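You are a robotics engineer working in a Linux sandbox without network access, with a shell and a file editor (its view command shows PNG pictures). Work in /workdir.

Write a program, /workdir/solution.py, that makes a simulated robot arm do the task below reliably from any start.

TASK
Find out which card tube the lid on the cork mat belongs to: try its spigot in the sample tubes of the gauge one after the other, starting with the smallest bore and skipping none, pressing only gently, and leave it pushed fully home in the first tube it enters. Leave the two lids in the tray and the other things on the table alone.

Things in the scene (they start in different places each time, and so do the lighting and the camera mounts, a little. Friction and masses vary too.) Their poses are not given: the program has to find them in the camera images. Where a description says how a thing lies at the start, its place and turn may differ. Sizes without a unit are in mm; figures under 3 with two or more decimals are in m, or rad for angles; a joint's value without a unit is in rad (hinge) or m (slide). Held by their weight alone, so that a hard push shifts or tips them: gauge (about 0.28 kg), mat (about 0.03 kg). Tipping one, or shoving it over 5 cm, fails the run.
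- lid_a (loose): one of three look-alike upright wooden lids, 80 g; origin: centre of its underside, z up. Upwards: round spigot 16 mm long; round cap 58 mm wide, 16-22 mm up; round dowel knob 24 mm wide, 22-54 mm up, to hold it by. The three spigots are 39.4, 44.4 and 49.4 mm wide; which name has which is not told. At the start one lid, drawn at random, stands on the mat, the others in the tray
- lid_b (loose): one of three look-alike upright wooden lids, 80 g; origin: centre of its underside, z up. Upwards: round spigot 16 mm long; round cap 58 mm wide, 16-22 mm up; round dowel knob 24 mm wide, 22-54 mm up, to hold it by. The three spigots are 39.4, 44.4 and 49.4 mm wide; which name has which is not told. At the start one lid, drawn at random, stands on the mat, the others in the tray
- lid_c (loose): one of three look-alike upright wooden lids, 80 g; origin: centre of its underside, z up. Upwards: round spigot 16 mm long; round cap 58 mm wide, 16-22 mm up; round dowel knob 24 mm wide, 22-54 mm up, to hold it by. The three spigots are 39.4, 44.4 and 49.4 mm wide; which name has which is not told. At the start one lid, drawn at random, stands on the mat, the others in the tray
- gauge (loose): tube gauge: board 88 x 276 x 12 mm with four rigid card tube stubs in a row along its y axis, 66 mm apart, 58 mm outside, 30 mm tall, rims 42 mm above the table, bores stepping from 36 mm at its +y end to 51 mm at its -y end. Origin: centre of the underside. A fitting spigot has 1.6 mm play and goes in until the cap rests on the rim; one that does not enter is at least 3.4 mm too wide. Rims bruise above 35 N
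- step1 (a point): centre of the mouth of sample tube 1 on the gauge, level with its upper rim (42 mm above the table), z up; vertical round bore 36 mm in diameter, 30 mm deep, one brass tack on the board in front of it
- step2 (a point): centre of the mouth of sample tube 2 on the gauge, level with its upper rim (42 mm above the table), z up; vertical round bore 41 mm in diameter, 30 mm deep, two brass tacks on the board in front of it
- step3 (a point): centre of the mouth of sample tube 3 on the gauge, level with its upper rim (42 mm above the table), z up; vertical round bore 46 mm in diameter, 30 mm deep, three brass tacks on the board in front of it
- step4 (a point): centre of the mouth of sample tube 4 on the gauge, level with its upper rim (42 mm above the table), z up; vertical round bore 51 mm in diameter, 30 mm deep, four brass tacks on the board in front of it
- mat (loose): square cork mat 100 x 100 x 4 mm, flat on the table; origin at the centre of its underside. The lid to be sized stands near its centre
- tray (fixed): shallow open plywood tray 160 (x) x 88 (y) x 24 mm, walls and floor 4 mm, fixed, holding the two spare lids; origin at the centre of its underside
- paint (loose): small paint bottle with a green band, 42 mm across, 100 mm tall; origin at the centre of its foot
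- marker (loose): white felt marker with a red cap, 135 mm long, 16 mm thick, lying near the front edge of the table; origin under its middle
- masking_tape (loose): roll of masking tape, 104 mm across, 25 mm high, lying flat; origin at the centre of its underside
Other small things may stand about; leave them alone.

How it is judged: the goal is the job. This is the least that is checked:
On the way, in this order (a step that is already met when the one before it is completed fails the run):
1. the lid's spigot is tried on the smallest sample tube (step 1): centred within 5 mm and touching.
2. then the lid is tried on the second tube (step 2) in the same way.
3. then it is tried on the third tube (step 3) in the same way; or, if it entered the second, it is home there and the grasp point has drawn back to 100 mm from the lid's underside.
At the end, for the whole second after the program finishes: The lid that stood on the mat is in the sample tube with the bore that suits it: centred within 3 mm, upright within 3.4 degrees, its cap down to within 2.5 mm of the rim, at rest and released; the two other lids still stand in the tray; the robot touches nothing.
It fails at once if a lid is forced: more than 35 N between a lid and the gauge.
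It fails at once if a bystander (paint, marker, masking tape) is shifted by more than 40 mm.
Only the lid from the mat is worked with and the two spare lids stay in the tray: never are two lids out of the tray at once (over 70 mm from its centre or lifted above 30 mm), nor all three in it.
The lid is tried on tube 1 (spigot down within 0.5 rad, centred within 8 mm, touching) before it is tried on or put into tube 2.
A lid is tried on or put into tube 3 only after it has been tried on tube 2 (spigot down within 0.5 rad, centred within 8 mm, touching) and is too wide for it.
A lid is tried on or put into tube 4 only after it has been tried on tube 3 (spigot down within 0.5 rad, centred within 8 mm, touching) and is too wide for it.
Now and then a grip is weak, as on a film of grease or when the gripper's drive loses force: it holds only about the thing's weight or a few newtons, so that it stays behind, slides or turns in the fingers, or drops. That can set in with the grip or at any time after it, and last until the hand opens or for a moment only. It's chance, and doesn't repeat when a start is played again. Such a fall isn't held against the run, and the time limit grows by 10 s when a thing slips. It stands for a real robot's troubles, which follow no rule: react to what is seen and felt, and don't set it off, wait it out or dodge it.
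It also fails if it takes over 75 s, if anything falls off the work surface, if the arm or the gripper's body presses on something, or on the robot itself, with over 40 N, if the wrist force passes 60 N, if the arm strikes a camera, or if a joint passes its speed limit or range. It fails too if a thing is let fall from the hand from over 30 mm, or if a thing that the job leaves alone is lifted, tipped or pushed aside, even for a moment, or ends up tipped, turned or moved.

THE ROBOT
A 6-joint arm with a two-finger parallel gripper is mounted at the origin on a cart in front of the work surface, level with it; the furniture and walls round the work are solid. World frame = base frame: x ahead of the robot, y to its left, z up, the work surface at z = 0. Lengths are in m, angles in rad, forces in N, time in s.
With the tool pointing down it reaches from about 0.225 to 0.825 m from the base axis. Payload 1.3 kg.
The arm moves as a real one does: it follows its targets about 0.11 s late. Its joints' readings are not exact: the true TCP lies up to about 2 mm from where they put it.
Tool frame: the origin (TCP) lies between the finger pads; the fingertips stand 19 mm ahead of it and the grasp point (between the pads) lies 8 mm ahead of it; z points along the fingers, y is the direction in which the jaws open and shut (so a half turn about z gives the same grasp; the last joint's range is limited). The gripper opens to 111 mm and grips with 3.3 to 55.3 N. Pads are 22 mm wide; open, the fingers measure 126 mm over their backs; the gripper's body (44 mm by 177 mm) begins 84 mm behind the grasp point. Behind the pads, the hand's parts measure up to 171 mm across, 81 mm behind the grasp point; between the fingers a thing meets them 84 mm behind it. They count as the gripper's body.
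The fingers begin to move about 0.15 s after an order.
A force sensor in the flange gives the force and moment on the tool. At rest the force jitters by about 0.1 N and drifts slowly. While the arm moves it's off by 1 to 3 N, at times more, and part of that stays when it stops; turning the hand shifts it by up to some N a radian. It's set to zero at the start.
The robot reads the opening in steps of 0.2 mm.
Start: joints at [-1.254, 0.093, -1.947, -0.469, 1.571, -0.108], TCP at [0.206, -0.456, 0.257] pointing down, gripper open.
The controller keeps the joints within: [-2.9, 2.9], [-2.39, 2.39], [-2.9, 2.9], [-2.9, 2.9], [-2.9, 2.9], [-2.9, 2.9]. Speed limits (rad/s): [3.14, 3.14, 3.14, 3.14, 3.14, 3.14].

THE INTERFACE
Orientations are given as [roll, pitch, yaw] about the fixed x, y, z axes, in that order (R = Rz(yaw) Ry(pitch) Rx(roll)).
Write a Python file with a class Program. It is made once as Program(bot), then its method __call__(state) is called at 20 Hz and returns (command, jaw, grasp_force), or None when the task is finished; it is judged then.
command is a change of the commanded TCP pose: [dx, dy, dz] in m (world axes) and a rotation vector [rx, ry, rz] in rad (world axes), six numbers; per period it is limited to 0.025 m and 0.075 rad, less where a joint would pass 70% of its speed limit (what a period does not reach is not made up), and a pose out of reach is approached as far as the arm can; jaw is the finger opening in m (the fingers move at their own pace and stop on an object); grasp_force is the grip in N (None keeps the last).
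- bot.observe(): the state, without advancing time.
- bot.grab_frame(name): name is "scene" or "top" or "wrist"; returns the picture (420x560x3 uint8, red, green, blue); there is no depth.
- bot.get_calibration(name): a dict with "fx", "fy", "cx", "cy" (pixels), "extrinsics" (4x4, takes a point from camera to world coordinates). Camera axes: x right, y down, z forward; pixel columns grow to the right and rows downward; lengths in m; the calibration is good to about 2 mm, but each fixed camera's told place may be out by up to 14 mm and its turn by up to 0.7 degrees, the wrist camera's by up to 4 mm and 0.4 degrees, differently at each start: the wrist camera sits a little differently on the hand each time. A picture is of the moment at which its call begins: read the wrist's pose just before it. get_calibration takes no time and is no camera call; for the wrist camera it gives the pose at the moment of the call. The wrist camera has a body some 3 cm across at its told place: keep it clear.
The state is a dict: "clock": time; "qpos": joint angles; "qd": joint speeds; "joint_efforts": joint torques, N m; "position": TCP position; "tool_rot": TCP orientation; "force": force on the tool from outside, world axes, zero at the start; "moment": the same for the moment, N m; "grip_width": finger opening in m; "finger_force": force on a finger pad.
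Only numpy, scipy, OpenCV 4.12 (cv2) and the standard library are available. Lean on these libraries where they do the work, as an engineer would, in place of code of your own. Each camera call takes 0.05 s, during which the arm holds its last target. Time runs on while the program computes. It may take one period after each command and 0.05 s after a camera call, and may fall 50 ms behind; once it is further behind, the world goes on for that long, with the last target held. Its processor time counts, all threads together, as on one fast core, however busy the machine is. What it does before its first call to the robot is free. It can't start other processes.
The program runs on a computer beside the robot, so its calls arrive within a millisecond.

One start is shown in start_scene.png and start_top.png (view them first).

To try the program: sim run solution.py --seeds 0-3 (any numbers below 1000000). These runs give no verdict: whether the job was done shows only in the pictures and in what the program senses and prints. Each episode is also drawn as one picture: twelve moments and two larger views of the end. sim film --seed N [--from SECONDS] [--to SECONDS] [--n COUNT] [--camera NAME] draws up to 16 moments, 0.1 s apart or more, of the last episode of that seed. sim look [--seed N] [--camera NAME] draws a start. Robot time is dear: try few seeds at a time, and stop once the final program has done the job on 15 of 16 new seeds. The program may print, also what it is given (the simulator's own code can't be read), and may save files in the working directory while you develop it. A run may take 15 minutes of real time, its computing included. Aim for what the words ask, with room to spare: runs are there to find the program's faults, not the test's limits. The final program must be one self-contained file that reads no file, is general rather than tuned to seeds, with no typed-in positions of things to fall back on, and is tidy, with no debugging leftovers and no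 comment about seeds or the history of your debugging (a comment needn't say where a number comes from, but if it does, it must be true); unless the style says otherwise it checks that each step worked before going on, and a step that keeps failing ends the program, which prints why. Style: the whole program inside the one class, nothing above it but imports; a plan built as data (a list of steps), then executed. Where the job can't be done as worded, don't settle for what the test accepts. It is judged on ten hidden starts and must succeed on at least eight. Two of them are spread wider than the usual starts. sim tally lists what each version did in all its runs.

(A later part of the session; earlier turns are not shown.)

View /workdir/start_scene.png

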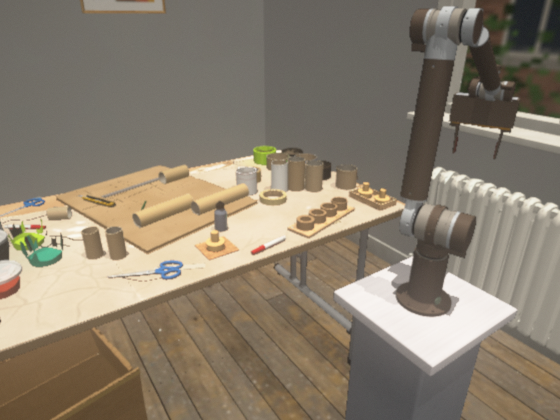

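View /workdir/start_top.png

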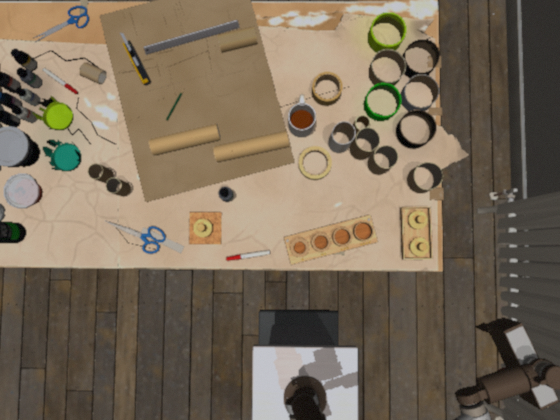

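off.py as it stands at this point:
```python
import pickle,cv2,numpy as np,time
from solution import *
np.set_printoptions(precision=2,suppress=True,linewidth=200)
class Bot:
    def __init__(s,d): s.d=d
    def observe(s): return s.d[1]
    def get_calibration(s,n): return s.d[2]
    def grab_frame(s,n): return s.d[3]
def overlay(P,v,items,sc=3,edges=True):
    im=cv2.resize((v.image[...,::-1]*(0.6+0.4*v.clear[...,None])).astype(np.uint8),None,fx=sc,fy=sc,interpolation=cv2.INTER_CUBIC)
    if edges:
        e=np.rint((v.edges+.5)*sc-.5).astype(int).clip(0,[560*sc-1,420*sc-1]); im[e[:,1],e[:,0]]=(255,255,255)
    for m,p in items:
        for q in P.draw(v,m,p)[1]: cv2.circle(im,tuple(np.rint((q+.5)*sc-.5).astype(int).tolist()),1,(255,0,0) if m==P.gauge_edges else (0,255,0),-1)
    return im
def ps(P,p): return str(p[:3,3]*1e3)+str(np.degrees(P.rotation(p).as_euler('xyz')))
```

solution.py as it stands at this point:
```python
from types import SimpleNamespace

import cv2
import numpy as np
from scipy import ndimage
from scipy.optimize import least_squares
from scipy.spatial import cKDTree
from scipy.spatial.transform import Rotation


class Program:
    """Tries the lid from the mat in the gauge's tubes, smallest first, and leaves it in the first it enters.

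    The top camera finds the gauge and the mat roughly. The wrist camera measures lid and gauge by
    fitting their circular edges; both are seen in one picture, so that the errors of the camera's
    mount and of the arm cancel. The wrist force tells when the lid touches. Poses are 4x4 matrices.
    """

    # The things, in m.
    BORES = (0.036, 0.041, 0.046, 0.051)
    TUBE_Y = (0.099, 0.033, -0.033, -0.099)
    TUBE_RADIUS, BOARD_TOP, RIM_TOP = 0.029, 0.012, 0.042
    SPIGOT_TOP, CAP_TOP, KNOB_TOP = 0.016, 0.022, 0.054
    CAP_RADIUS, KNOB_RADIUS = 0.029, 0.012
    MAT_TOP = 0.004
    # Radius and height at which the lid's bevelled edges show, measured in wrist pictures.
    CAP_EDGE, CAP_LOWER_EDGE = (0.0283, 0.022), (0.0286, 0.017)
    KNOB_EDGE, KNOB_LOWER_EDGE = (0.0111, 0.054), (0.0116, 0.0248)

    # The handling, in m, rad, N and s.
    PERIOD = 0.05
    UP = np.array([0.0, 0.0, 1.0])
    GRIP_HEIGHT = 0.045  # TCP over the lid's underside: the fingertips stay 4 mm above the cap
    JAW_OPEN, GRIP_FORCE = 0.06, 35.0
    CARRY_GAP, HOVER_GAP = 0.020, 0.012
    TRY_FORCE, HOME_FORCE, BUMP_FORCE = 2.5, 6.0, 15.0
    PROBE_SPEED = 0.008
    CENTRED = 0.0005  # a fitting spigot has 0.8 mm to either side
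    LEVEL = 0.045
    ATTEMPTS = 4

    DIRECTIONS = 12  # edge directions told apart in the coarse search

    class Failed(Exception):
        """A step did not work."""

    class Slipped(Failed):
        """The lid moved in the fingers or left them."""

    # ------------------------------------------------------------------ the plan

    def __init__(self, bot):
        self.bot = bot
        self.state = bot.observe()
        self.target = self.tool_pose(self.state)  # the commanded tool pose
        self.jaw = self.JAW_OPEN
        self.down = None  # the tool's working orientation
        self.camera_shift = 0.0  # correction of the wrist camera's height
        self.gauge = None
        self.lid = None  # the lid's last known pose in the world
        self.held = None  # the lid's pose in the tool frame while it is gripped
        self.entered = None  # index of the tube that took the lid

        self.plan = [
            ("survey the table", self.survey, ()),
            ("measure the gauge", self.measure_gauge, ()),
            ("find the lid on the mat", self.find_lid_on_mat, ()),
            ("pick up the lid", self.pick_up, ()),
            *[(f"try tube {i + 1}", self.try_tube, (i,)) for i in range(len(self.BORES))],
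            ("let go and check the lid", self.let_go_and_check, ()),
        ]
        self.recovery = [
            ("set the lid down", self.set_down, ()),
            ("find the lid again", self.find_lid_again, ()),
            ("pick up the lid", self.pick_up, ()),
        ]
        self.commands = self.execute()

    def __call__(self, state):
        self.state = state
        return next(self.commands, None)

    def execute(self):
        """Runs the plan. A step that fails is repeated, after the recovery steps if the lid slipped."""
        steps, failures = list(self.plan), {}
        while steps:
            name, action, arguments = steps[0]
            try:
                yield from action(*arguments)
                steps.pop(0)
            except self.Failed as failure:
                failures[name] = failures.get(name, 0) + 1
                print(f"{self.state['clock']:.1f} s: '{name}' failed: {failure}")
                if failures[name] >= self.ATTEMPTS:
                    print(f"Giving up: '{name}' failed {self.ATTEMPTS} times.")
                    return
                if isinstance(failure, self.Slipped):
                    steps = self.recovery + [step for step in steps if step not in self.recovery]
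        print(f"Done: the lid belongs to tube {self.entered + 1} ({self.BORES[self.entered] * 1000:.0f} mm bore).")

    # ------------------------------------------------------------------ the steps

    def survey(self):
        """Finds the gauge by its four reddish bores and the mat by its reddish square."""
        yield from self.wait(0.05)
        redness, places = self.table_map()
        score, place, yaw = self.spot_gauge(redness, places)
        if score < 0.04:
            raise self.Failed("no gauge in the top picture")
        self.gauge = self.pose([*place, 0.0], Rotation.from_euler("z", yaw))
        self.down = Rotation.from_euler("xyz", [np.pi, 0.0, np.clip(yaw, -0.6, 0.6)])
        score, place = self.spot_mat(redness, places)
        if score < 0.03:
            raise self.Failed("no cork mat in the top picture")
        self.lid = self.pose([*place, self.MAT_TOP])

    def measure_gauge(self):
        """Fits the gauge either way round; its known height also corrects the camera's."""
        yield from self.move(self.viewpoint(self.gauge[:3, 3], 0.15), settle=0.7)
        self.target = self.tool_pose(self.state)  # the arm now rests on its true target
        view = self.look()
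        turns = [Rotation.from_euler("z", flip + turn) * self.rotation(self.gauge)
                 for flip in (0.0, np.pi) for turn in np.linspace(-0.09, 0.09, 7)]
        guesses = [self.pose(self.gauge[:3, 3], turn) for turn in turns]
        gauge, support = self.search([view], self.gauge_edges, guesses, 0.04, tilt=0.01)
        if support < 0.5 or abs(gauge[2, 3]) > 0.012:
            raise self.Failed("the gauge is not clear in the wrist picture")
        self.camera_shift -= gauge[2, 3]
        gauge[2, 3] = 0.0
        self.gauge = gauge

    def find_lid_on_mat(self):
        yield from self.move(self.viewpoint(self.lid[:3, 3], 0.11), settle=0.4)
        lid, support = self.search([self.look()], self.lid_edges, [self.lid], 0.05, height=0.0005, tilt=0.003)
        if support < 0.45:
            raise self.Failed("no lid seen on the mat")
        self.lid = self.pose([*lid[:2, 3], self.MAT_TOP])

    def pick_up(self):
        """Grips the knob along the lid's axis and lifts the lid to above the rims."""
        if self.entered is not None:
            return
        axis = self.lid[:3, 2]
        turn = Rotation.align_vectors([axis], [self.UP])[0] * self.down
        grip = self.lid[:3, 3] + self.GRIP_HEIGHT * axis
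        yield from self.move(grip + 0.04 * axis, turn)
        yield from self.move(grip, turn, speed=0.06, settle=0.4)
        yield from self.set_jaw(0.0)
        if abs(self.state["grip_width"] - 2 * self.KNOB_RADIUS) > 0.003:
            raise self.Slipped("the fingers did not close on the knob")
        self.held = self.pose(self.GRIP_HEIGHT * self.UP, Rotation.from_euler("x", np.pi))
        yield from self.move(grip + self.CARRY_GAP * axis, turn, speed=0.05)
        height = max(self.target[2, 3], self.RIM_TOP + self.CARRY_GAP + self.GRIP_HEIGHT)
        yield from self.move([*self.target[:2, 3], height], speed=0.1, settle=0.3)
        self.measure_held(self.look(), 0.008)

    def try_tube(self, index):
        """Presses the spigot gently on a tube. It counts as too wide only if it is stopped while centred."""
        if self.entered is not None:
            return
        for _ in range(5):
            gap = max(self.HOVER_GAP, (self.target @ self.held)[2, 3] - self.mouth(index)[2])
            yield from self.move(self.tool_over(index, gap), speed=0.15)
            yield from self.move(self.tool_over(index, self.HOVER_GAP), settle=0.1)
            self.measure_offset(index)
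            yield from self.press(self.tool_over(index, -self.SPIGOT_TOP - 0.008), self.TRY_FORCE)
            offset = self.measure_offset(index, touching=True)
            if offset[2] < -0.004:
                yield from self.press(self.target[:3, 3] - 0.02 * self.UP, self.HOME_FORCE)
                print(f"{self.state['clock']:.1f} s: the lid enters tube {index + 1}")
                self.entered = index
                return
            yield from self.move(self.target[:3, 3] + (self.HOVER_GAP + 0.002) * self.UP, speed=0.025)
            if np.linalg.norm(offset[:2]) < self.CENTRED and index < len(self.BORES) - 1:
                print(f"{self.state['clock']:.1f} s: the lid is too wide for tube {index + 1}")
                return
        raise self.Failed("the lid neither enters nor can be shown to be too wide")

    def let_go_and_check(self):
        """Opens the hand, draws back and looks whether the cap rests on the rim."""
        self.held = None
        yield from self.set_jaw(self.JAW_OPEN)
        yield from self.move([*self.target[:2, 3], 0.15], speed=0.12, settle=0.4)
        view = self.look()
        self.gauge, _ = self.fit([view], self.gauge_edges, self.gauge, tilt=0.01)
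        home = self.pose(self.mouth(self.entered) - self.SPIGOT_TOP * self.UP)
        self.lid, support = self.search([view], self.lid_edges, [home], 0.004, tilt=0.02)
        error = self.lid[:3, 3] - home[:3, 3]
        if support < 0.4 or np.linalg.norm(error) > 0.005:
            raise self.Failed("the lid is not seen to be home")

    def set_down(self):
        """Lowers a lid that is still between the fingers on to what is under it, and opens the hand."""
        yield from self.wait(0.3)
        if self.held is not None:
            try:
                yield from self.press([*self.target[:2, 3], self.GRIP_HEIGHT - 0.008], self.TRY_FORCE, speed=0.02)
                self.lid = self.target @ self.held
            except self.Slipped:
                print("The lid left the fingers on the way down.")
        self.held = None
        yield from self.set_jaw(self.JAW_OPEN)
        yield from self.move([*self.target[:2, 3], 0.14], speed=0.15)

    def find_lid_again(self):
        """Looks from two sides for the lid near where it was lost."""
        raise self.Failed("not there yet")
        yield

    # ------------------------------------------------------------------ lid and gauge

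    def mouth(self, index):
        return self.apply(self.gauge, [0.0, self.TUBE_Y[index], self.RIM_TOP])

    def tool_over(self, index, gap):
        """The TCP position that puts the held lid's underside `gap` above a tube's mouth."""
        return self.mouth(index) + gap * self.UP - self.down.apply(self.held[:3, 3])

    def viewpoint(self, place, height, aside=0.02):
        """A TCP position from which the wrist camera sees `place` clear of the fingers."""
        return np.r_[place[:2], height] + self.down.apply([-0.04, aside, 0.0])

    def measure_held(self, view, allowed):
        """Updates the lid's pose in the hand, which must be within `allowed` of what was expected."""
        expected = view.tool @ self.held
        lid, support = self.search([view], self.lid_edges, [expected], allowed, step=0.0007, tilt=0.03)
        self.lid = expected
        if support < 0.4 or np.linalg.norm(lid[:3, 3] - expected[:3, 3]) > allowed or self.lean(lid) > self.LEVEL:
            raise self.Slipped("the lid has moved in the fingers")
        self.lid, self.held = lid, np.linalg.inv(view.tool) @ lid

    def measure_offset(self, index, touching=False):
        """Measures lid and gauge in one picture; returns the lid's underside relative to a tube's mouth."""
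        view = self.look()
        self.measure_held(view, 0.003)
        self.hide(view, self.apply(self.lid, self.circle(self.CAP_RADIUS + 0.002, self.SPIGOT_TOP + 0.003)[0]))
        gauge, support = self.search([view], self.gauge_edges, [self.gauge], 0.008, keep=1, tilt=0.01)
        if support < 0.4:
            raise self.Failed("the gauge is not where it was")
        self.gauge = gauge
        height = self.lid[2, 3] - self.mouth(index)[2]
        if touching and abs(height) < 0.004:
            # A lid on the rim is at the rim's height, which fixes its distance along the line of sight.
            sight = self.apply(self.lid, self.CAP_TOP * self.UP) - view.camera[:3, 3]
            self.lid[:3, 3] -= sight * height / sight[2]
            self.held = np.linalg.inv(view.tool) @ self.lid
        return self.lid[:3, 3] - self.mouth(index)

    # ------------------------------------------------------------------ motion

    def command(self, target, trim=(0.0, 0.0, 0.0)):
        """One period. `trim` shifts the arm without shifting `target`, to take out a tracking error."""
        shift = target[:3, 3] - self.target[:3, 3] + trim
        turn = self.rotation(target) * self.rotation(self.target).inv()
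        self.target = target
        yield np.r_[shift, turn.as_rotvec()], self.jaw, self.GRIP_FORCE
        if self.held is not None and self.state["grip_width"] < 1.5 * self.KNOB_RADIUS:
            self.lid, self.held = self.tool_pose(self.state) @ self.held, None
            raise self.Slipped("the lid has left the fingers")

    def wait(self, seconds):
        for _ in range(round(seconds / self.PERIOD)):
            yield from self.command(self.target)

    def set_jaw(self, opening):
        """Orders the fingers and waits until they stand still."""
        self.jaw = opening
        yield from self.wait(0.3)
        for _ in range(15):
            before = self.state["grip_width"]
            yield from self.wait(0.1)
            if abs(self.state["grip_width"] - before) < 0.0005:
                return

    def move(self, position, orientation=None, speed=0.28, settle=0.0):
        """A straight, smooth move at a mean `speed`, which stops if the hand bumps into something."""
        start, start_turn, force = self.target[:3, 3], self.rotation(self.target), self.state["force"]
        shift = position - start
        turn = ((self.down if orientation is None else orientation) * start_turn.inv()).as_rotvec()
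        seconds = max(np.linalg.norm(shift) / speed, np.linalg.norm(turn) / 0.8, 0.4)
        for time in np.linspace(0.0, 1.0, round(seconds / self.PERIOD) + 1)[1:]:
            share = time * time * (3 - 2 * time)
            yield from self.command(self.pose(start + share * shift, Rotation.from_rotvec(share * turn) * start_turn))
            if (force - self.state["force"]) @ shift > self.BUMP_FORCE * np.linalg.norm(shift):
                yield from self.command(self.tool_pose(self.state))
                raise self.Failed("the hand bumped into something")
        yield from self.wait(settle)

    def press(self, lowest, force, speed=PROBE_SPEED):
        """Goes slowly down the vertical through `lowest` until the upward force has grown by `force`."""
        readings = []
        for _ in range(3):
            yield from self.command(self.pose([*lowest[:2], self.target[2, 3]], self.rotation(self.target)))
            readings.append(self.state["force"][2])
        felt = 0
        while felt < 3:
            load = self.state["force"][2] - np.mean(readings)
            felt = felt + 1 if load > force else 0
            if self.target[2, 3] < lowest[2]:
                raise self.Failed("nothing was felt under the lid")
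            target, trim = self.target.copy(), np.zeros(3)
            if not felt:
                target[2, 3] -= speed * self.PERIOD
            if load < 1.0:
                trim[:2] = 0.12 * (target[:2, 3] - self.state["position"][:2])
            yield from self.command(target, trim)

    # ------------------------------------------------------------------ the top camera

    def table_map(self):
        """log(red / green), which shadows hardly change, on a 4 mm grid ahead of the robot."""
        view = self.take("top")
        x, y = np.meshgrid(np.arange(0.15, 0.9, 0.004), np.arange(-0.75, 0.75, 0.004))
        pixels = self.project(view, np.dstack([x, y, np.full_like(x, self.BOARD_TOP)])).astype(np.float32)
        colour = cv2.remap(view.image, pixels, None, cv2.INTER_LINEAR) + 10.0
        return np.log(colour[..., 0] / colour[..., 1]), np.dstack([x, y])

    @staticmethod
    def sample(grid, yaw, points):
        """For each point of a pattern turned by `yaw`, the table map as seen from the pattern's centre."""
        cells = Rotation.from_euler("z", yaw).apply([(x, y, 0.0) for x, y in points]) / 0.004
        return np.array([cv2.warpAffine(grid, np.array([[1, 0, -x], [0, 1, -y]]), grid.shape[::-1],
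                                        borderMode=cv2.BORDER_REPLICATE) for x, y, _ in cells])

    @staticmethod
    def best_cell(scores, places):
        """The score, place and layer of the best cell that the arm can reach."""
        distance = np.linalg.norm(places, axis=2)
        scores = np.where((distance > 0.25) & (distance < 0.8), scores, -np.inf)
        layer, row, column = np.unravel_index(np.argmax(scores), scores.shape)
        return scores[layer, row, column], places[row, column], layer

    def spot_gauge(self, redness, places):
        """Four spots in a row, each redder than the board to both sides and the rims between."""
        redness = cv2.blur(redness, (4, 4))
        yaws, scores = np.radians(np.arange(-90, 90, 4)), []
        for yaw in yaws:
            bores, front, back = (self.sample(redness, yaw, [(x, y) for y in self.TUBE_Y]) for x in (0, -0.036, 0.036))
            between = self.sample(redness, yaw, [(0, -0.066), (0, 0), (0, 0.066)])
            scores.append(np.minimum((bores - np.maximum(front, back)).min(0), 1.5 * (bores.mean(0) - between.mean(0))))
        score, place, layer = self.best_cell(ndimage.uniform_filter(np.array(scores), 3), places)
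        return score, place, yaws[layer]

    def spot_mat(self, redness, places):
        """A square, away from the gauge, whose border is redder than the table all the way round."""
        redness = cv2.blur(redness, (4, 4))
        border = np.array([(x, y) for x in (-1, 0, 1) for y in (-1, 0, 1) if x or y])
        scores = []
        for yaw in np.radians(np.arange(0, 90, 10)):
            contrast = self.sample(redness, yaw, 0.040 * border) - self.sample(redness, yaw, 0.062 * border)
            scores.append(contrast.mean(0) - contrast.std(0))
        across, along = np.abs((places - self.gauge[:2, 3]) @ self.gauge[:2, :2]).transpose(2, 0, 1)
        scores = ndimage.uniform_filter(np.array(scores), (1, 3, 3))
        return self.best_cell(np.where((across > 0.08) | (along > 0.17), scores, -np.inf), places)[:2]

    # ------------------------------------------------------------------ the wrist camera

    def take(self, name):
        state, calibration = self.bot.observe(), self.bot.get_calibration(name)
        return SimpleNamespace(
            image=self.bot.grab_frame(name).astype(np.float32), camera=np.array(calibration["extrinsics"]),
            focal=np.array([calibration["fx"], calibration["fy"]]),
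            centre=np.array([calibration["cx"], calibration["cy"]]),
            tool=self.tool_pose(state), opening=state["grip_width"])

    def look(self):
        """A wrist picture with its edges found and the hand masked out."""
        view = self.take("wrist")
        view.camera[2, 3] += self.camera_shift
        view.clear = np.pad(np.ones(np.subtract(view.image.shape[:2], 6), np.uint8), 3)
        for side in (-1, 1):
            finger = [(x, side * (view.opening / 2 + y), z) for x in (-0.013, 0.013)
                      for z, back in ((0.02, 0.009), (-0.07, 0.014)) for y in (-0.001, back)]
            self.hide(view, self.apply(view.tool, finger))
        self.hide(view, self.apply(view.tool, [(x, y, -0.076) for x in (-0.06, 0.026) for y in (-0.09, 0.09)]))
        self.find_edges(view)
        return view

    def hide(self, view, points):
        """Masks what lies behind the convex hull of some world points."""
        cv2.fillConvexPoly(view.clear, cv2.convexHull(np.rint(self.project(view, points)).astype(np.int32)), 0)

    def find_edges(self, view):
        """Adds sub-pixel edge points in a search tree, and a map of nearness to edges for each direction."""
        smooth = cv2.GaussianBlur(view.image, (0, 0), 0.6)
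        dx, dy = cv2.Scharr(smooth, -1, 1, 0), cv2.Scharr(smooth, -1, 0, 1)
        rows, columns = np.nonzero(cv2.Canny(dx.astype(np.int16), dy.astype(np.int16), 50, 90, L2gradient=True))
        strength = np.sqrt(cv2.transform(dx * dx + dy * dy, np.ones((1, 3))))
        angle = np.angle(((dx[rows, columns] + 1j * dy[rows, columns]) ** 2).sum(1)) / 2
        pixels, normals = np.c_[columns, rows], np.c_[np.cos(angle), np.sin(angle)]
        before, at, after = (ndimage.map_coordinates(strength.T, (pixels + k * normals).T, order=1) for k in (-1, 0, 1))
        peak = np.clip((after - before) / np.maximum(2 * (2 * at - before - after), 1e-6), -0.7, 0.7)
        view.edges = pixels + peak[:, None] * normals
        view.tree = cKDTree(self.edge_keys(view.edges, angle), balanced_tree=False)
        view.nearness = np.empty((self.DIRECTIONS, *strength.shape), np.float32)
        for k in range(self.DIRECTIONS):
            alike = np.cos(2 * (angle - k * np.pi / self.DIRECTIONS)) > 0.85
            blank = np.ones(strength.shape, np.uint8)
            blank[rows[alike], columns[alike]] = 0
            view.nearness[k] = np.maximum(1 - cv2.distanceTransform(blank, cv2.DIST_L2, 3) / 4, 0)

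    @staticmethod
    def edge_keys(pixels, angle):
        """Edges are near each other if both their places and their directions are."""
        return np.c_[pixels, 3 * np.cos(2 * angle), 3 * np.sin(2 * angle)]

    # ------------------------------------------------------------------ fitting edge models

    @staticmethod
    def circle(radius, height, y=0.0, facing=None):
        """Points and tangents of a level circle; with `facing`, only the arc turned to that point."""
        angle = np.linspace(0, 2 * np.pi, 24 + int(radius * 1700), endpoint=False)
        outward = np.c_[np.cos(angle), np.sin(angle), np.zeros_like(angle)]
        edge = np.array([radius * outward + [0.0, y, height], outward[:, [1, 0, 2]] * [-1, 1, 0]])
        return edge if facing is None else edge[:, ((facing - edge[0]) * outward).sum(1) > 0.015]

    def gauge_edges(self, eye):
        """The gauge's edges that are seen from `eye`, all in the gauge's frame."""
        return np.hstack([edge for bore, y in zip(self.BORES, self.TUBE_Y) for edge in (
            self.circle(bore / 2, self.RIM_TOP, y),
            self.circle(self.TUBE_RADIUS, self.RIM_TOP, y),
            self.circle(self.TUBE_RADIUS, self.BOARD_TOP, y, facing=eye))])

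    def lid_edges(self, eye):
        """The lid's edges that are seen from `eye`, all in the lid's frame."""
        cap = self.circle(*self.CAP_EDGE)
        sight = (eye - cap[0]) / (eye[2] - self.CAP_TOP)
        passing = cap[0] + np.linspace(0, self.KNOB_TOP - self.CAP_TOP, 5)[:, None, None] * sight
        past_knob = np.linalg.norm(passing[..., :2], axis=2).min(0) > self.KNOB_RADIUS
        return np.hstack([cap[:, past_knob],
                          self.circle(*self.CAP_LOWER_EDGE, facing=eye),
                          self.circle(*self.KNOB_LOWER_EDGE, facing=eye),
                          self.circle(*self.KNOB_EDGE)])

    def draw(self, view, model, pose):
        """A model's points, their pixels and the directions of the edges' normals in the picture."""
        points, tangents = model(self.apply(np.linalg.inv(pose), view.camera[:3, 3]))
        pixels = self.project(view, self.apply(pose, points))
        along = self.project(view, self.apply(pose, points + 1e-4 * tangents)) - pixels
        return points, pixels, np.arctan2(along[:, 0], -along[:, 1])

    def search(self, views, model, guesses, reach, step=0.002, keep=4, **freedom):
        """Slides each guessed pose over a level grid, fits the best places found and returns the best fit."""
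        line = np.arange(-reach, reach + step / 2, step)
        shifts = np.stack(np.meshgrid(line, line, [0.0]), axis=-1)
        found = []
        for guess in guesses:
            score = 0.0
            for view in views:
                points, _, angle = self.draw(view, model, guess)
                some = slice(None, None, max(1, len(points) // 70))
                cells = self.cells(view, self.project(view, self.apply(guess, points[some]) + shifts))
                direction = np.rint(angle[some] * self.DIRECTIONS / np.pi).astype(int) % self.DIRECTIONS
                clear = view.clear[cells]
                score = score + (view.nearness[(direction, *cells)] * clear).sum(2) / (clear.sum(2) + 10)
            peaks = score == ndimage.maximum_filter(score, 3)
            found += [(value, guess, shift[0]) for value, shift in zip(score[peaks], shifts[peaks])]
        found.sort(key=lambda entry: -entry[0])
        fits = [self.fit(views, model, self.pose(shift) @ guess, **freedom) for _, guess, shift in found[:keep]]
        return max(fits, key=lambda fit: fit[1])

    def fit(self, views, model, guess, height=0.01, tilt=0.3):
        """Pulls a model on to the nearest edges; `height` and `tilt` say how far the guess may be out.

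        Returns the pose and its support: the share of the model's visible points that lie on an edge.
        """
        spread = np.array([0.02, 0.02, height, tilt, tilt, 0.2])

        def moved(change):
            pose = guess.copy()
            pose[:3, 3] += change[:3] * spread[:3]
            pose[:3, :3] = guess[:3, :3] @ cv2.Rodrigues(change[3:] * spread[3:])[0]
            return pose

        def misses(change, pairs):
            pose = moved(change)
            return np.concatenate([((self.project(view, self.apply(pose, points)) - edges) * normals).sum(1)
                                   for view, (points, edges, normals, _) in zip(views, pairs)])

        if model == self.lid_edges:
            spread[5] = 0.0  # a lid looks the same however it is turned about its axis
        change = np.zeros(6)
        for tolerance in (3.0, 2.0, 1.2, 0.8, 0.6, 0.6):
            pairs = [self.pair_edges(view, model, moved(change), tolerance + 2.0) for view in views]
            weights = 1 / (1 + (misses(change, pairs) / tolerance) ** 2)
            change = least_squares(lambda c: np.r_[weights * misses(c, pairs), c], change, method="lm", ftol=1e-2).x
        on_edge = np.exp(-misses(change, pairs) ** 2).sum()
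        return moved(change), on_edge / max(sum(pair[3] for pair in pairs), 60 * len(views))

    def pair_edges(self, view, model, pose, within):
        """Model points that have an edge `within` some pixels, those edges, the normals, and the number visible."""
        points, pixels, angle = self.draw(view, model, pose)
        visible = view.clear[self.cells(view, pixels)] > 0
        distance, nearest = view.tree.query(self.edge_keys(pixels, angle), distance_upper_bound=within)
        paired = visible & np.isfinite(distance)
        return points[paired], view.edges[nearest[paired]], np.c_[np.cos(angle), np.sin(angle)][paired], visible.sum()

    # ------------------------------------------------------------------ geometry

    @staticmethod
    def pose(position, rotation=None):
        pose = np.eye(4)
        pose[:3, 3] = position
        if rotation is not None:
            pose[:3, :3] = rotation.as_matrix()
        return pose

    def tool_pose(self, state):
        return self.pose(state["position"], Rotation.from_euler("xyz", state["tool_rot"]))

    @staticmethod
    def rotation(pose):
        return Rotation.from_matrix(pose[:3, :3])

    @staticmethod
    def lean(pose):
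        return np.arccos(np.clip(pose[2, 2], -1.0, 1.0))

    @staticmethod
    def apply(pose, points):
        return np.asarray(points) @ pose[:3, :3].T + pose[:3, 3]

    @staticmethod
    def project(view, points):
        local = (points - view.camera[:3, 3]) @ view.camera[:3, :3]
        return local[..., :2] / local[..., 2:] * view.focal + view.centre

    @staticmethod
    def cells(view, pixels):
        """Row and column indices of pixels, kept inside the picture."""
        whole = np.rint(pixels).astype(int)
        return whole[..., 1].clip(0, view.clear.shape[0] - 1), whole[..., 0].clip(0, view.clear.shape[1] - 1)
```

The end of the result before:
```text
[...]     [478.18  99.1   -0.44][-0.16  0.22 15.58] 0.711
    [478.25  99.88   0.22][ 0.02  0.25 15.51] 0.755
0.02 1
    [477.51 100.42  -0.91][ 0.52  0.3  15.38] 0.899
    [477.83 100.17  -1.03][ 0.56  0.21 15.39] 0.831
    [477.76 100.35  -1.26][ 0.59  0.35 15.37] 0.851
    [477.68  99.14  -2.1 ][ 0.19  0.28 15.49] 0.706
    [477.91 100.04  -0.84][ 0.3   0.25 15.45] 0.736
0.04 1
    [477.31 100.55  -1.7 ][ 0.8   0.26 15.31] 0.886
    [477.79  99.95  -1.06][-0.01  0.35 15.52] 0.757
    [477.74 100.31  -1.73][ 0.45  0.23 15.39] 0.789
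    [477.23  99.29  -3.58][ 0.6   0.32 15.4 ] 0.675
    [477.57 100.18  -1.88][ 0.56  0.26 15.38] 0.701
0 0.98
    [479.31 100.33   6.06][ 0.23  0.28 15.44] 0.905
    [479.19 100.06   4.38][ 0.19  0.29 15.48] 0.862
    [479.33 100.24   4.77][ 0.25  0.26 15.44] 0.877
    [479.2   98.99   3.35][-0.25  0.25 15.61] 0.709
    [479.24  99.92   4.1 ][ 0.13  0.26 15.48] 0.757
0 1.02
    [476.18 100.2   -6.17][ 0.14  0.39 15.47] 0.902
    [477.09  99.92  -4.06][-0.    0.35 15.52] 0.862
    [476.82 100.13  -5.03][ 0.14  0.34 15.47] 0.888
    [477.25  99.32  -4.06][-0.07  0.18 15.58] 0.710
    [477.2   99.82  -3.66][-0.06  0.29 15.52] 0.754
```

```bash
cd /workdir; cat > ed.py <<'E'
import re
def sub(name,new,f='solution.py'):
    s=open(f).read()
    m=re.search(r'    def %s\(.*?(?=\n\n    (def |@|# ---)|\Z)'%name,s,re.S); assert m,name
    open(f,'w').write(s[:m.start()]+new.strip('\n')+s[m.end():])
def rep(a,b,f='solution.py'):
    s=open(f).read(); assert s.count(a)==1,(a,s.count(a)); open(f,'w').write(s.replace(a,b))
E
python3 - <<'E'
from ed import *
sub('try_tube','''
    def try_tube(self, index):
        """Presses the spigot gently on a tube. It counts as too wide only if it is stopped while centred."""
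        if self.entered is not None:
            return
        for _ in range(4):
            offset = yield from self.probe(index)
            if offset[2] < -0.004:
                print(f"{self.state['clock']:.1f} s: the lid enters tube {index + 1}")
                yield from self.press(self.target[:3, 3] - 0.02 * self.UP, self.HOME_FORCE)
                self.entered = index
                return
            yield from self.move(self.target[:3, 3] + (self.HOVER_GAP + 0.004) * self.UP, speed=0.03)
            if np.linalg.norm(offset[:2]) < (self.CENTRED if index else 0.002) and index < len(self.BORES) - 1:
                print(f"{self.state['clock']:.1f} s: the lid is too wide for tube {index + 1}")
                return
        raise self.Failed("the lid neither enters nor can be shown to be too wide")

    def probe(self, index, aim=(0.0, 0.0, 0.0)):
        """Lowers the lid on a tube until it is stopped; returns its underside's place then, from the mouth."""
        around = np.cross(self.UP, self.mouth(index))
        lead_in = self.LEAD_IN * around / np.linalg.norm(around)
        gap = max(self.HOVER_GAP, (self.target @ self.held)[2, 3] - self.mouth(index)[2])
        yield from self.move(self.tool_over(index, gap) + lead_in, speed=0.15)
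        yield from self.move(self.tool_over(index, self.HOVER_GAP) + lead_in, settle=0.1)
        self.measure_both()
        lowest = self.tool_over(index, -self.SPIGOT_TOP - 0.008) + aim
        touch = yield from self.press(lowest, self.TRY_FORCE)
        view = self.measure_both()
        height = self.lid[2, 3] - self.mouth(index)[2]
        if abs(height) < 0.004:
            # A lid on the rim is at the rim's height, which fixes its distance along the line of sight.
            sight = self.apply(self.lid, self.CAP_TOP * self.UP) - view.camera[:3, 3]
            self.lid[:3, 3] -= sight * height / sight[2]
            # What the arm missed its target by is allowed for from now on.
            self.target[:2, 3] += 0.8 * (touch[:2, 3] - lowest[:2])
        self.held = np.linalg.inv(view.tool) @ self.lid
        return (touch @ self.held)[:3, 3] - self.mouth(index)
''')
rep("        self.lid, self.held = lid, np.linalg.inv(view.tool) @ lid\n","        self.lid = lid\n")
rep("        self.measure_held(self.look(), 0.008)\n","        view = self.look()\n        self.measure_held(view, 0.008)\n        self.held = np.linalg.inv(view.tool) @ self.lid\n")
sub('measure_offset','''
    def measure_both(self):
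        """Measures the held lid and the gauge in one picture, and returns that view."""
        view = self.look()
        self.measure_held(view, 0.004)
        self.hide(view, self.apply(self.lid, self.circle(self.CAP_RADIUS + 0.002, self.SPIGOT_TOP + 0.003)[0]))
        gauge, support = self.search([view], self.gauge_edges, [self.gauge], 0.008, keep=1, tilt=0.01)
        if support < 0.4:
            raise self.Failed("the gauge is not where it was")
        self.gauge = gauge
        return view
''')
sub('command','''
    def command(self, target):
        """One period towards a new target, with a check that a held lid is still there."""
        shift = target[:3, 3] - self.target[:3, 3]
        turn = self.rotation(target) * self.rotation(self.target).inv()
        self.target = target
        yield np.r_[shift, turn.as_rotvec()], self.jaw, self.GRIP_FORCE
        if self.held is not None and self.state["grip_width"] < 1.5 * self.KNOB_RADIUS:
            self.lid, self.held = self.tool_pose(self.state) @ self.held, None
            raise self.Slipped("the lid has left the fingers")
''')
sub('press','''
    def press(self, lowest, force, speed=PROBE_SPEED):
        """Goes slowly down towards `lowest` until the upward force has grown by `force`.

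        The way curves into the vertical, so that the joints glide to their places instead of
        sticking beside them. Returns the tool's pose just before the load began to bend the wrist.
        """
        start, turn, readings = self.target[:3, 3].copy(), self.rotation(self.target), []
        for _ in range(3):
            yield from self.wait(self.PERIOD)
            readings.append(self.state["force"][2])
        touch, drop, felt = self.tool_pose(self.state), 0.0, 0
        while felt < 3:
            load = self.state["force"][2] - np.mean(readings)
            felt = felt + 1 if load > force else 0
            if load < 1.2:
                touch = self.tool_pose(self.state)
            if not felt:
                drop += speed * self.PERIOD
            if start[2] - drop < lowest[2]:
                raise self.Failed("nothing was felt under the lid")
            aside = (start - lowest)[:2] * max(0.0, 1 - drop / (self.HOVER_GAP - 0.001)) ** 2
            yield from self.command(self.pose([*(lowest[:2] + aside), start[2] - drop], turn))
        return touch
''')
rep("    PROBE_SPEED = 0.008\n","    PROBE_SPEED, LEAD_IN = 0.008, 0.008\n")
rep("2.5, 6.0, 15.0","2.5, 3.0, 15.0")
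s=open('harness.txt').read(); s=s[:s.index('    def measure_offset')]+'''    def press(s,lo,*a,**k):
        t=yield from super().press(lo,*a,**k); s.err=(t[:2,3]-lo[:2])*1e3; return t
    def measure_held(s,v,a):
        try: super().measure_held(v,a)
        except s.Failed: print('   held fail',_ps(s,np.linalg.inv(v.tool)@s.last[0]),s.last[1]); raise
        s.raw=getattr(s,'raw',[])[-1:]+[round(float((np.linalg.inv(v.tool)@s.lid)[2,3]*1e3),1)]
    def probe(s,i,*a):
        o=yield from super().probe(i,*a)
        print('  %.1f'%s.state['clock'],'T',i+1,o*1e3,'err',s.err,'held',_ps(s,s.held),s.raw,'mouth',s.mouth(i)*1e3,s.sup); return o
'''
s=s.replace("s.sup=getattr","s.last=r; s.sup=getattr")
open('harness.txt','w').write(s)
E
cat solution.py harness.txt > dev.py; sim run dev.py --seeds 23-25
```

```text
seed 23: ran (21.3 s, 0.5 s of it while the program computed)
  peaks (forces smoothed over 0.04 s; joint_speed as a share of its limit): {'wrist_N': 10.22, 'joint_speed': 0.29}
  printed:
    id 689399
      3.0 gauge_edges [571.6  -16.23   2.93][0.33 0.09] 0.87
      4.7 lid_edges [458.86 245.08   4.  ][ 0.04 -0.02] 0.78
      11.8 T 1 [-0.65 -1.51  0.13] err [ 0.14 -1.09] held [-0.73  1.24 46.25][ 0.62 -0.48] [45.6, 45.4] mouth [594.21  79.62  41.02] [0.7, 0.83]
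    12.4 s: the lid is too wide for tube 1
      17.5 T 2 [  0.05  -0.12 -15.62] err [ 0.03 -0.25] held [-0.    0.74 44.78][ 0.54 -0.28] [45.5, 44.8] mouth [580.22  16.06  42.22] [0.64, 0.8]
    17.5 s: the lid enters tube 2
      19.9 lid_edges [580.32  16.19  25.9 ][0.61 0.01] 0.81
    Done: the lid belongs to tube 2 (41 mm bore).
seed 24: ran (28.87 s, 0.47 s of it while the program computed)
  peaks (forces smoothed over 0.04 s; joint_speed as a share of its limit): {'wrist_N': 9.97, 'joint_speed': 0.31}
  printed:
    id 301822
      2.7 gauge_edges [490.22 -78.6   -1.7 ][ 0.35 -0.29] 0.85
      4.8 lid_edges [461.86 317.8    3.65][-0.   -0.02] 0.81
      12.6 T 1 [-0.26 -0.93  0.04] err [ 0.07 -0.8 ] held [-0.58 -2.82 45.78][0.39 0.18] [45.2, 45.0] mouth [489.36  19.1   41.19] [0.78, 0.84]
    13.2 s: the lid is too wide for tube 1
      16.2 T 2 [0.46 0.02 0.05] err [-0.06 -0.18] held [-0.1  -3.   45.07][0.17 0.34] [45.2, 45.2] mouth [489.96 -46.35  41.89] [0.77, 0.84]
    16.8 s: the lid is too wide for tube 2
      19.7 T 3 [ 0.1  -0.08  0.06] err [ 0.07 -0.08] held [-0.15 -2.97 44.96][0.28 0.3 ] [44.8, 44.9] mouth [ 490.38 -112.11   42.01] [0.76, 0.86]
    20.3 s: the lid is too wide for tube 3
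      25.2 T 4 [ -0.18   0.13 -14.81] err [-0.09  0.05] held [-0.34 -2.96 45.46][0.21 0.4 ] [44.8, 45.5] mouth [ 490.45 -177.88   40.9 ] [0.72, 0.82]
    25.2 s: the lid enters tube 4
      27.5 lid_edges [ 491.09 -177.17   24.66][ 0.46 -0.09] 0.80
    Done: the lid belongs to tube 4 (51 mm bore).
seed 25: ran (28.97 s, 0.52 s of it while the program computed)
  peaks (forces smoothed over 0.04 s; joint_speed as a share of its limit): {'wrist_N': 11.51, 'joint_speed': 0.34}
  printed:
    id 012822
      2.9 gauge_edges [456.95  38.46  -0.15][ 0.13 -0.3 ] 0.85
      4.9 lid_edges [461.55 396.28   4.02][0.   0.01] 0.89
      12.5 T 1 [-0.45 -1.69  0.08] err [ 0.24 -0.88] held [-1.16 -1.72 45.79][ 0.68 -0.55] [44.5, 44.7] mouth [464.18 135.74  40.99] [0.7, 0.85]
    13.1 s: the lid is too wide for tube 1
      16.1 T 2 [ 0.3  -0.1   0.15] err [-0.04 -0.23] held [-0.89 -1.83 44.69][ 0.93 -0.64] [43.7, 44.1] mouth [459.32  70.56  42.07] [0.72, 0.83]
    16.7 s: the lid is too wide for tube 2
      19.7 T 3 [ 0.3  -0.09  0.07] err [ 0.13 -0.02] held [-0.82 -1.78 44.64][ 0.88 -0.7 ] [44.7, 44.1] mouth [454.22   5.05  42.06] [0.72, 0.83]
    20.3 s: the lid is too wide for tube 3
      25.2 T 4 [ -0.77   0.01 -14.46] err [-0.11 -0.03] held [-1.31 -1.75 45.11][ 1.15 -0.62] [44.4, 45.1] mouth [449.16 -60.35  40.22] [0.66, 0.8]
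    25.2 s: the lid enters tube 4
      27.6 lid_edges [451.21 -59.82  24.21][ 0.39 -0.26] 0.81
    Done: the lid belongs to tube 4 (51 mm bore).
seed 23 drawn, picture: /workdir/pics/film_10_23.png
seed 24 drawn, picture: /workdir/pics/film_10_24.png
seed 25 drawn, picture: /workdir/pics/film_10_25.png
3 run
```

```bash
cd /workdir; cat > t5.py <<'E'
from off import *
import sys
def load(d,C=Program):
    P=C(Bot(d)); P.__dict__.update({k:(x.copy() if hasattr(x,'copy') else x) for k,x in d[4].items()}); return P
class NoFoot(Program):
    def gauge_edges(self, eye):
        return np.hstack([e for b,y in zip(self.BORES,self.TUBE_Y) for e in (self.circle(b/2,.042,y),self.circle(.029,.042,y))])
class Tight(Program):
    def fit(s,v,m,g,height=.01,tilt=.3): return super().fit(v,m,g,height,.0005 if m==s.gauge_edges else tilt)
if __name__=='__main__':
  o=[]
  for f in ('301822','012822'):
    D,L=pickle.load(open(f'd/r{f}.pkl','rb'))
    for k,d in enumerate(D[4:12]):
        for C in (Tight,NoFoot,Program):
            P=load(d,C)
            if C is Tight: P.gauge[:3,:3]=D[2][4]['gauge'][:3,:3]
            v=P.measure_both(); print(P.mouth(k//2)*1e3,np.degrees(P.gauge[:2,2]),end=' | ')
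        print('%.1f'%(d[1]['position'][2]*1e3))
        if k in(1,6): o.append(overlay(P,v,[(P.gauge_edges,P.gauge),(P.lid_edges,P.lid)],edges=False)[500:950])
  cv2.imwrite('m.png',np.vstack(o))
E
python3 t5.py
```

View /workdir/m.png

```text
[489.47  19.07  41.48] [ 0.35 -0.29] | [489.53  19.21  41.55] [-0.1 -0.2] | [489.35  18.98  40.95] [ 0.26 -0.07] | 101.1
[489.49  19.14  41.68] [ 0.35 -0.29] | [489.48  19.22  41.46] [-0.18 -0.08] | [489.36  19.1   41.19] [ 0.21 -0.05] | 87.0
[490.02 -46.37  41.99] [ 0.35 -0.29] | [490.06 -46.27  41.97] [-0.37 -0.18] | [489.97 -46.32  41.86] [ 0.22 -0.16] | 100.4
[490.01 -46.42  42.02] [ 0.35 -0.29] | [490.05 -46.31  41.97] [-0.43 -0.14] | [489.96 -46.35  41.89] [ 0.15 -0.13] | 87.0
[ 490.43 -112.1    41.96] [ 0.35 -0.29] | [ 490.5  -112.07   42.05] [-0.41 -0.23] | [ 490.43 -112.05   41.99] [ 0.26 -0.21] | 99.1
[ 490.39 -112.13   42.  ] [ 0.35 -0.29] | [ 490.49 -112.15   42.08] [-0.38 -0.27] | [ 490.38 -112.11   42.01] [ 0.23 -0.26] | 87.0
[ 490.74 -177.78   41.89] [ 0.35 -0.29] | [ 490.78 -177.9    41.78] [-0.33 -0.41] | [ 490.53 -177.76   41.11] [ 0.22 -0.56] | 99.0
[ 490.72 -177.93   41.96] [ 0.35 -0.29] | [ 490.61 -178.01   41.58] [-0.27 -0.53] | [ 490.45 -177.88   40.9 ] [ 0.21 -0.73] | 71.1
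[464.32 135.61  41.27] [ 0.13 -0.3 ] | [464.33 135.68  41.1 ] [-0.15 -0.11] | [464.19 135.57  40.72] [ 0.16 -0.03] | 101.6
[464.36 135.79  41.68] [ 0.13 -0.3 ] | [464.37 135.84  41.42] [-0.22 -0.04] | [464.18 135.74  40.99] [0.17 0.05] | 86.8
[459.39  70.56  42.14] [ 0.13 -0.3 ] | [459.48  70.63  42.16] [-0.48 -0.18] | [459.37  70.62  42.05] [ 0.14 -0.18] | 101.0
[459.34  70.5   42.13] [ 0.13 -0.3 ] | [459.45  70.59  42.18] [-0.47 -0.16] | [459.32  70.56  42.07] [ 0.15 -0.19] | 86.8
[454.26   5.04  42.03] [ 0.13 -0.3 ] | [454.36   5.04  42.13] [-0.45 -0.23] | [454.27   5.06  42.06] [ 0.17 -0.27] | 101.2
[454.21   5.03  42.04] [ 0.13 -0.3 ] | [454.36   5.01  42.2 ] [-0.51 -0.21] | [454.22   5.05  42.06] [ 0.13 -0.26] | 86.7
[449.17 -60.36  41.95] [ 0.13 -0.3 ] | [449.19 -60.44  41.62] [-0.53 -0.43] | [448.98 -60.31  41.08] [ 0.11 -0.6 ] | 101.8
[449.6  -60.45  41.8 ] [ 0.13 -0.3 ] | [449.16 -60.36  40.51] [-0.34 -0.84] | [449.16 -60.35  40.22] [ 0.05 -0.98] | 70.8
```

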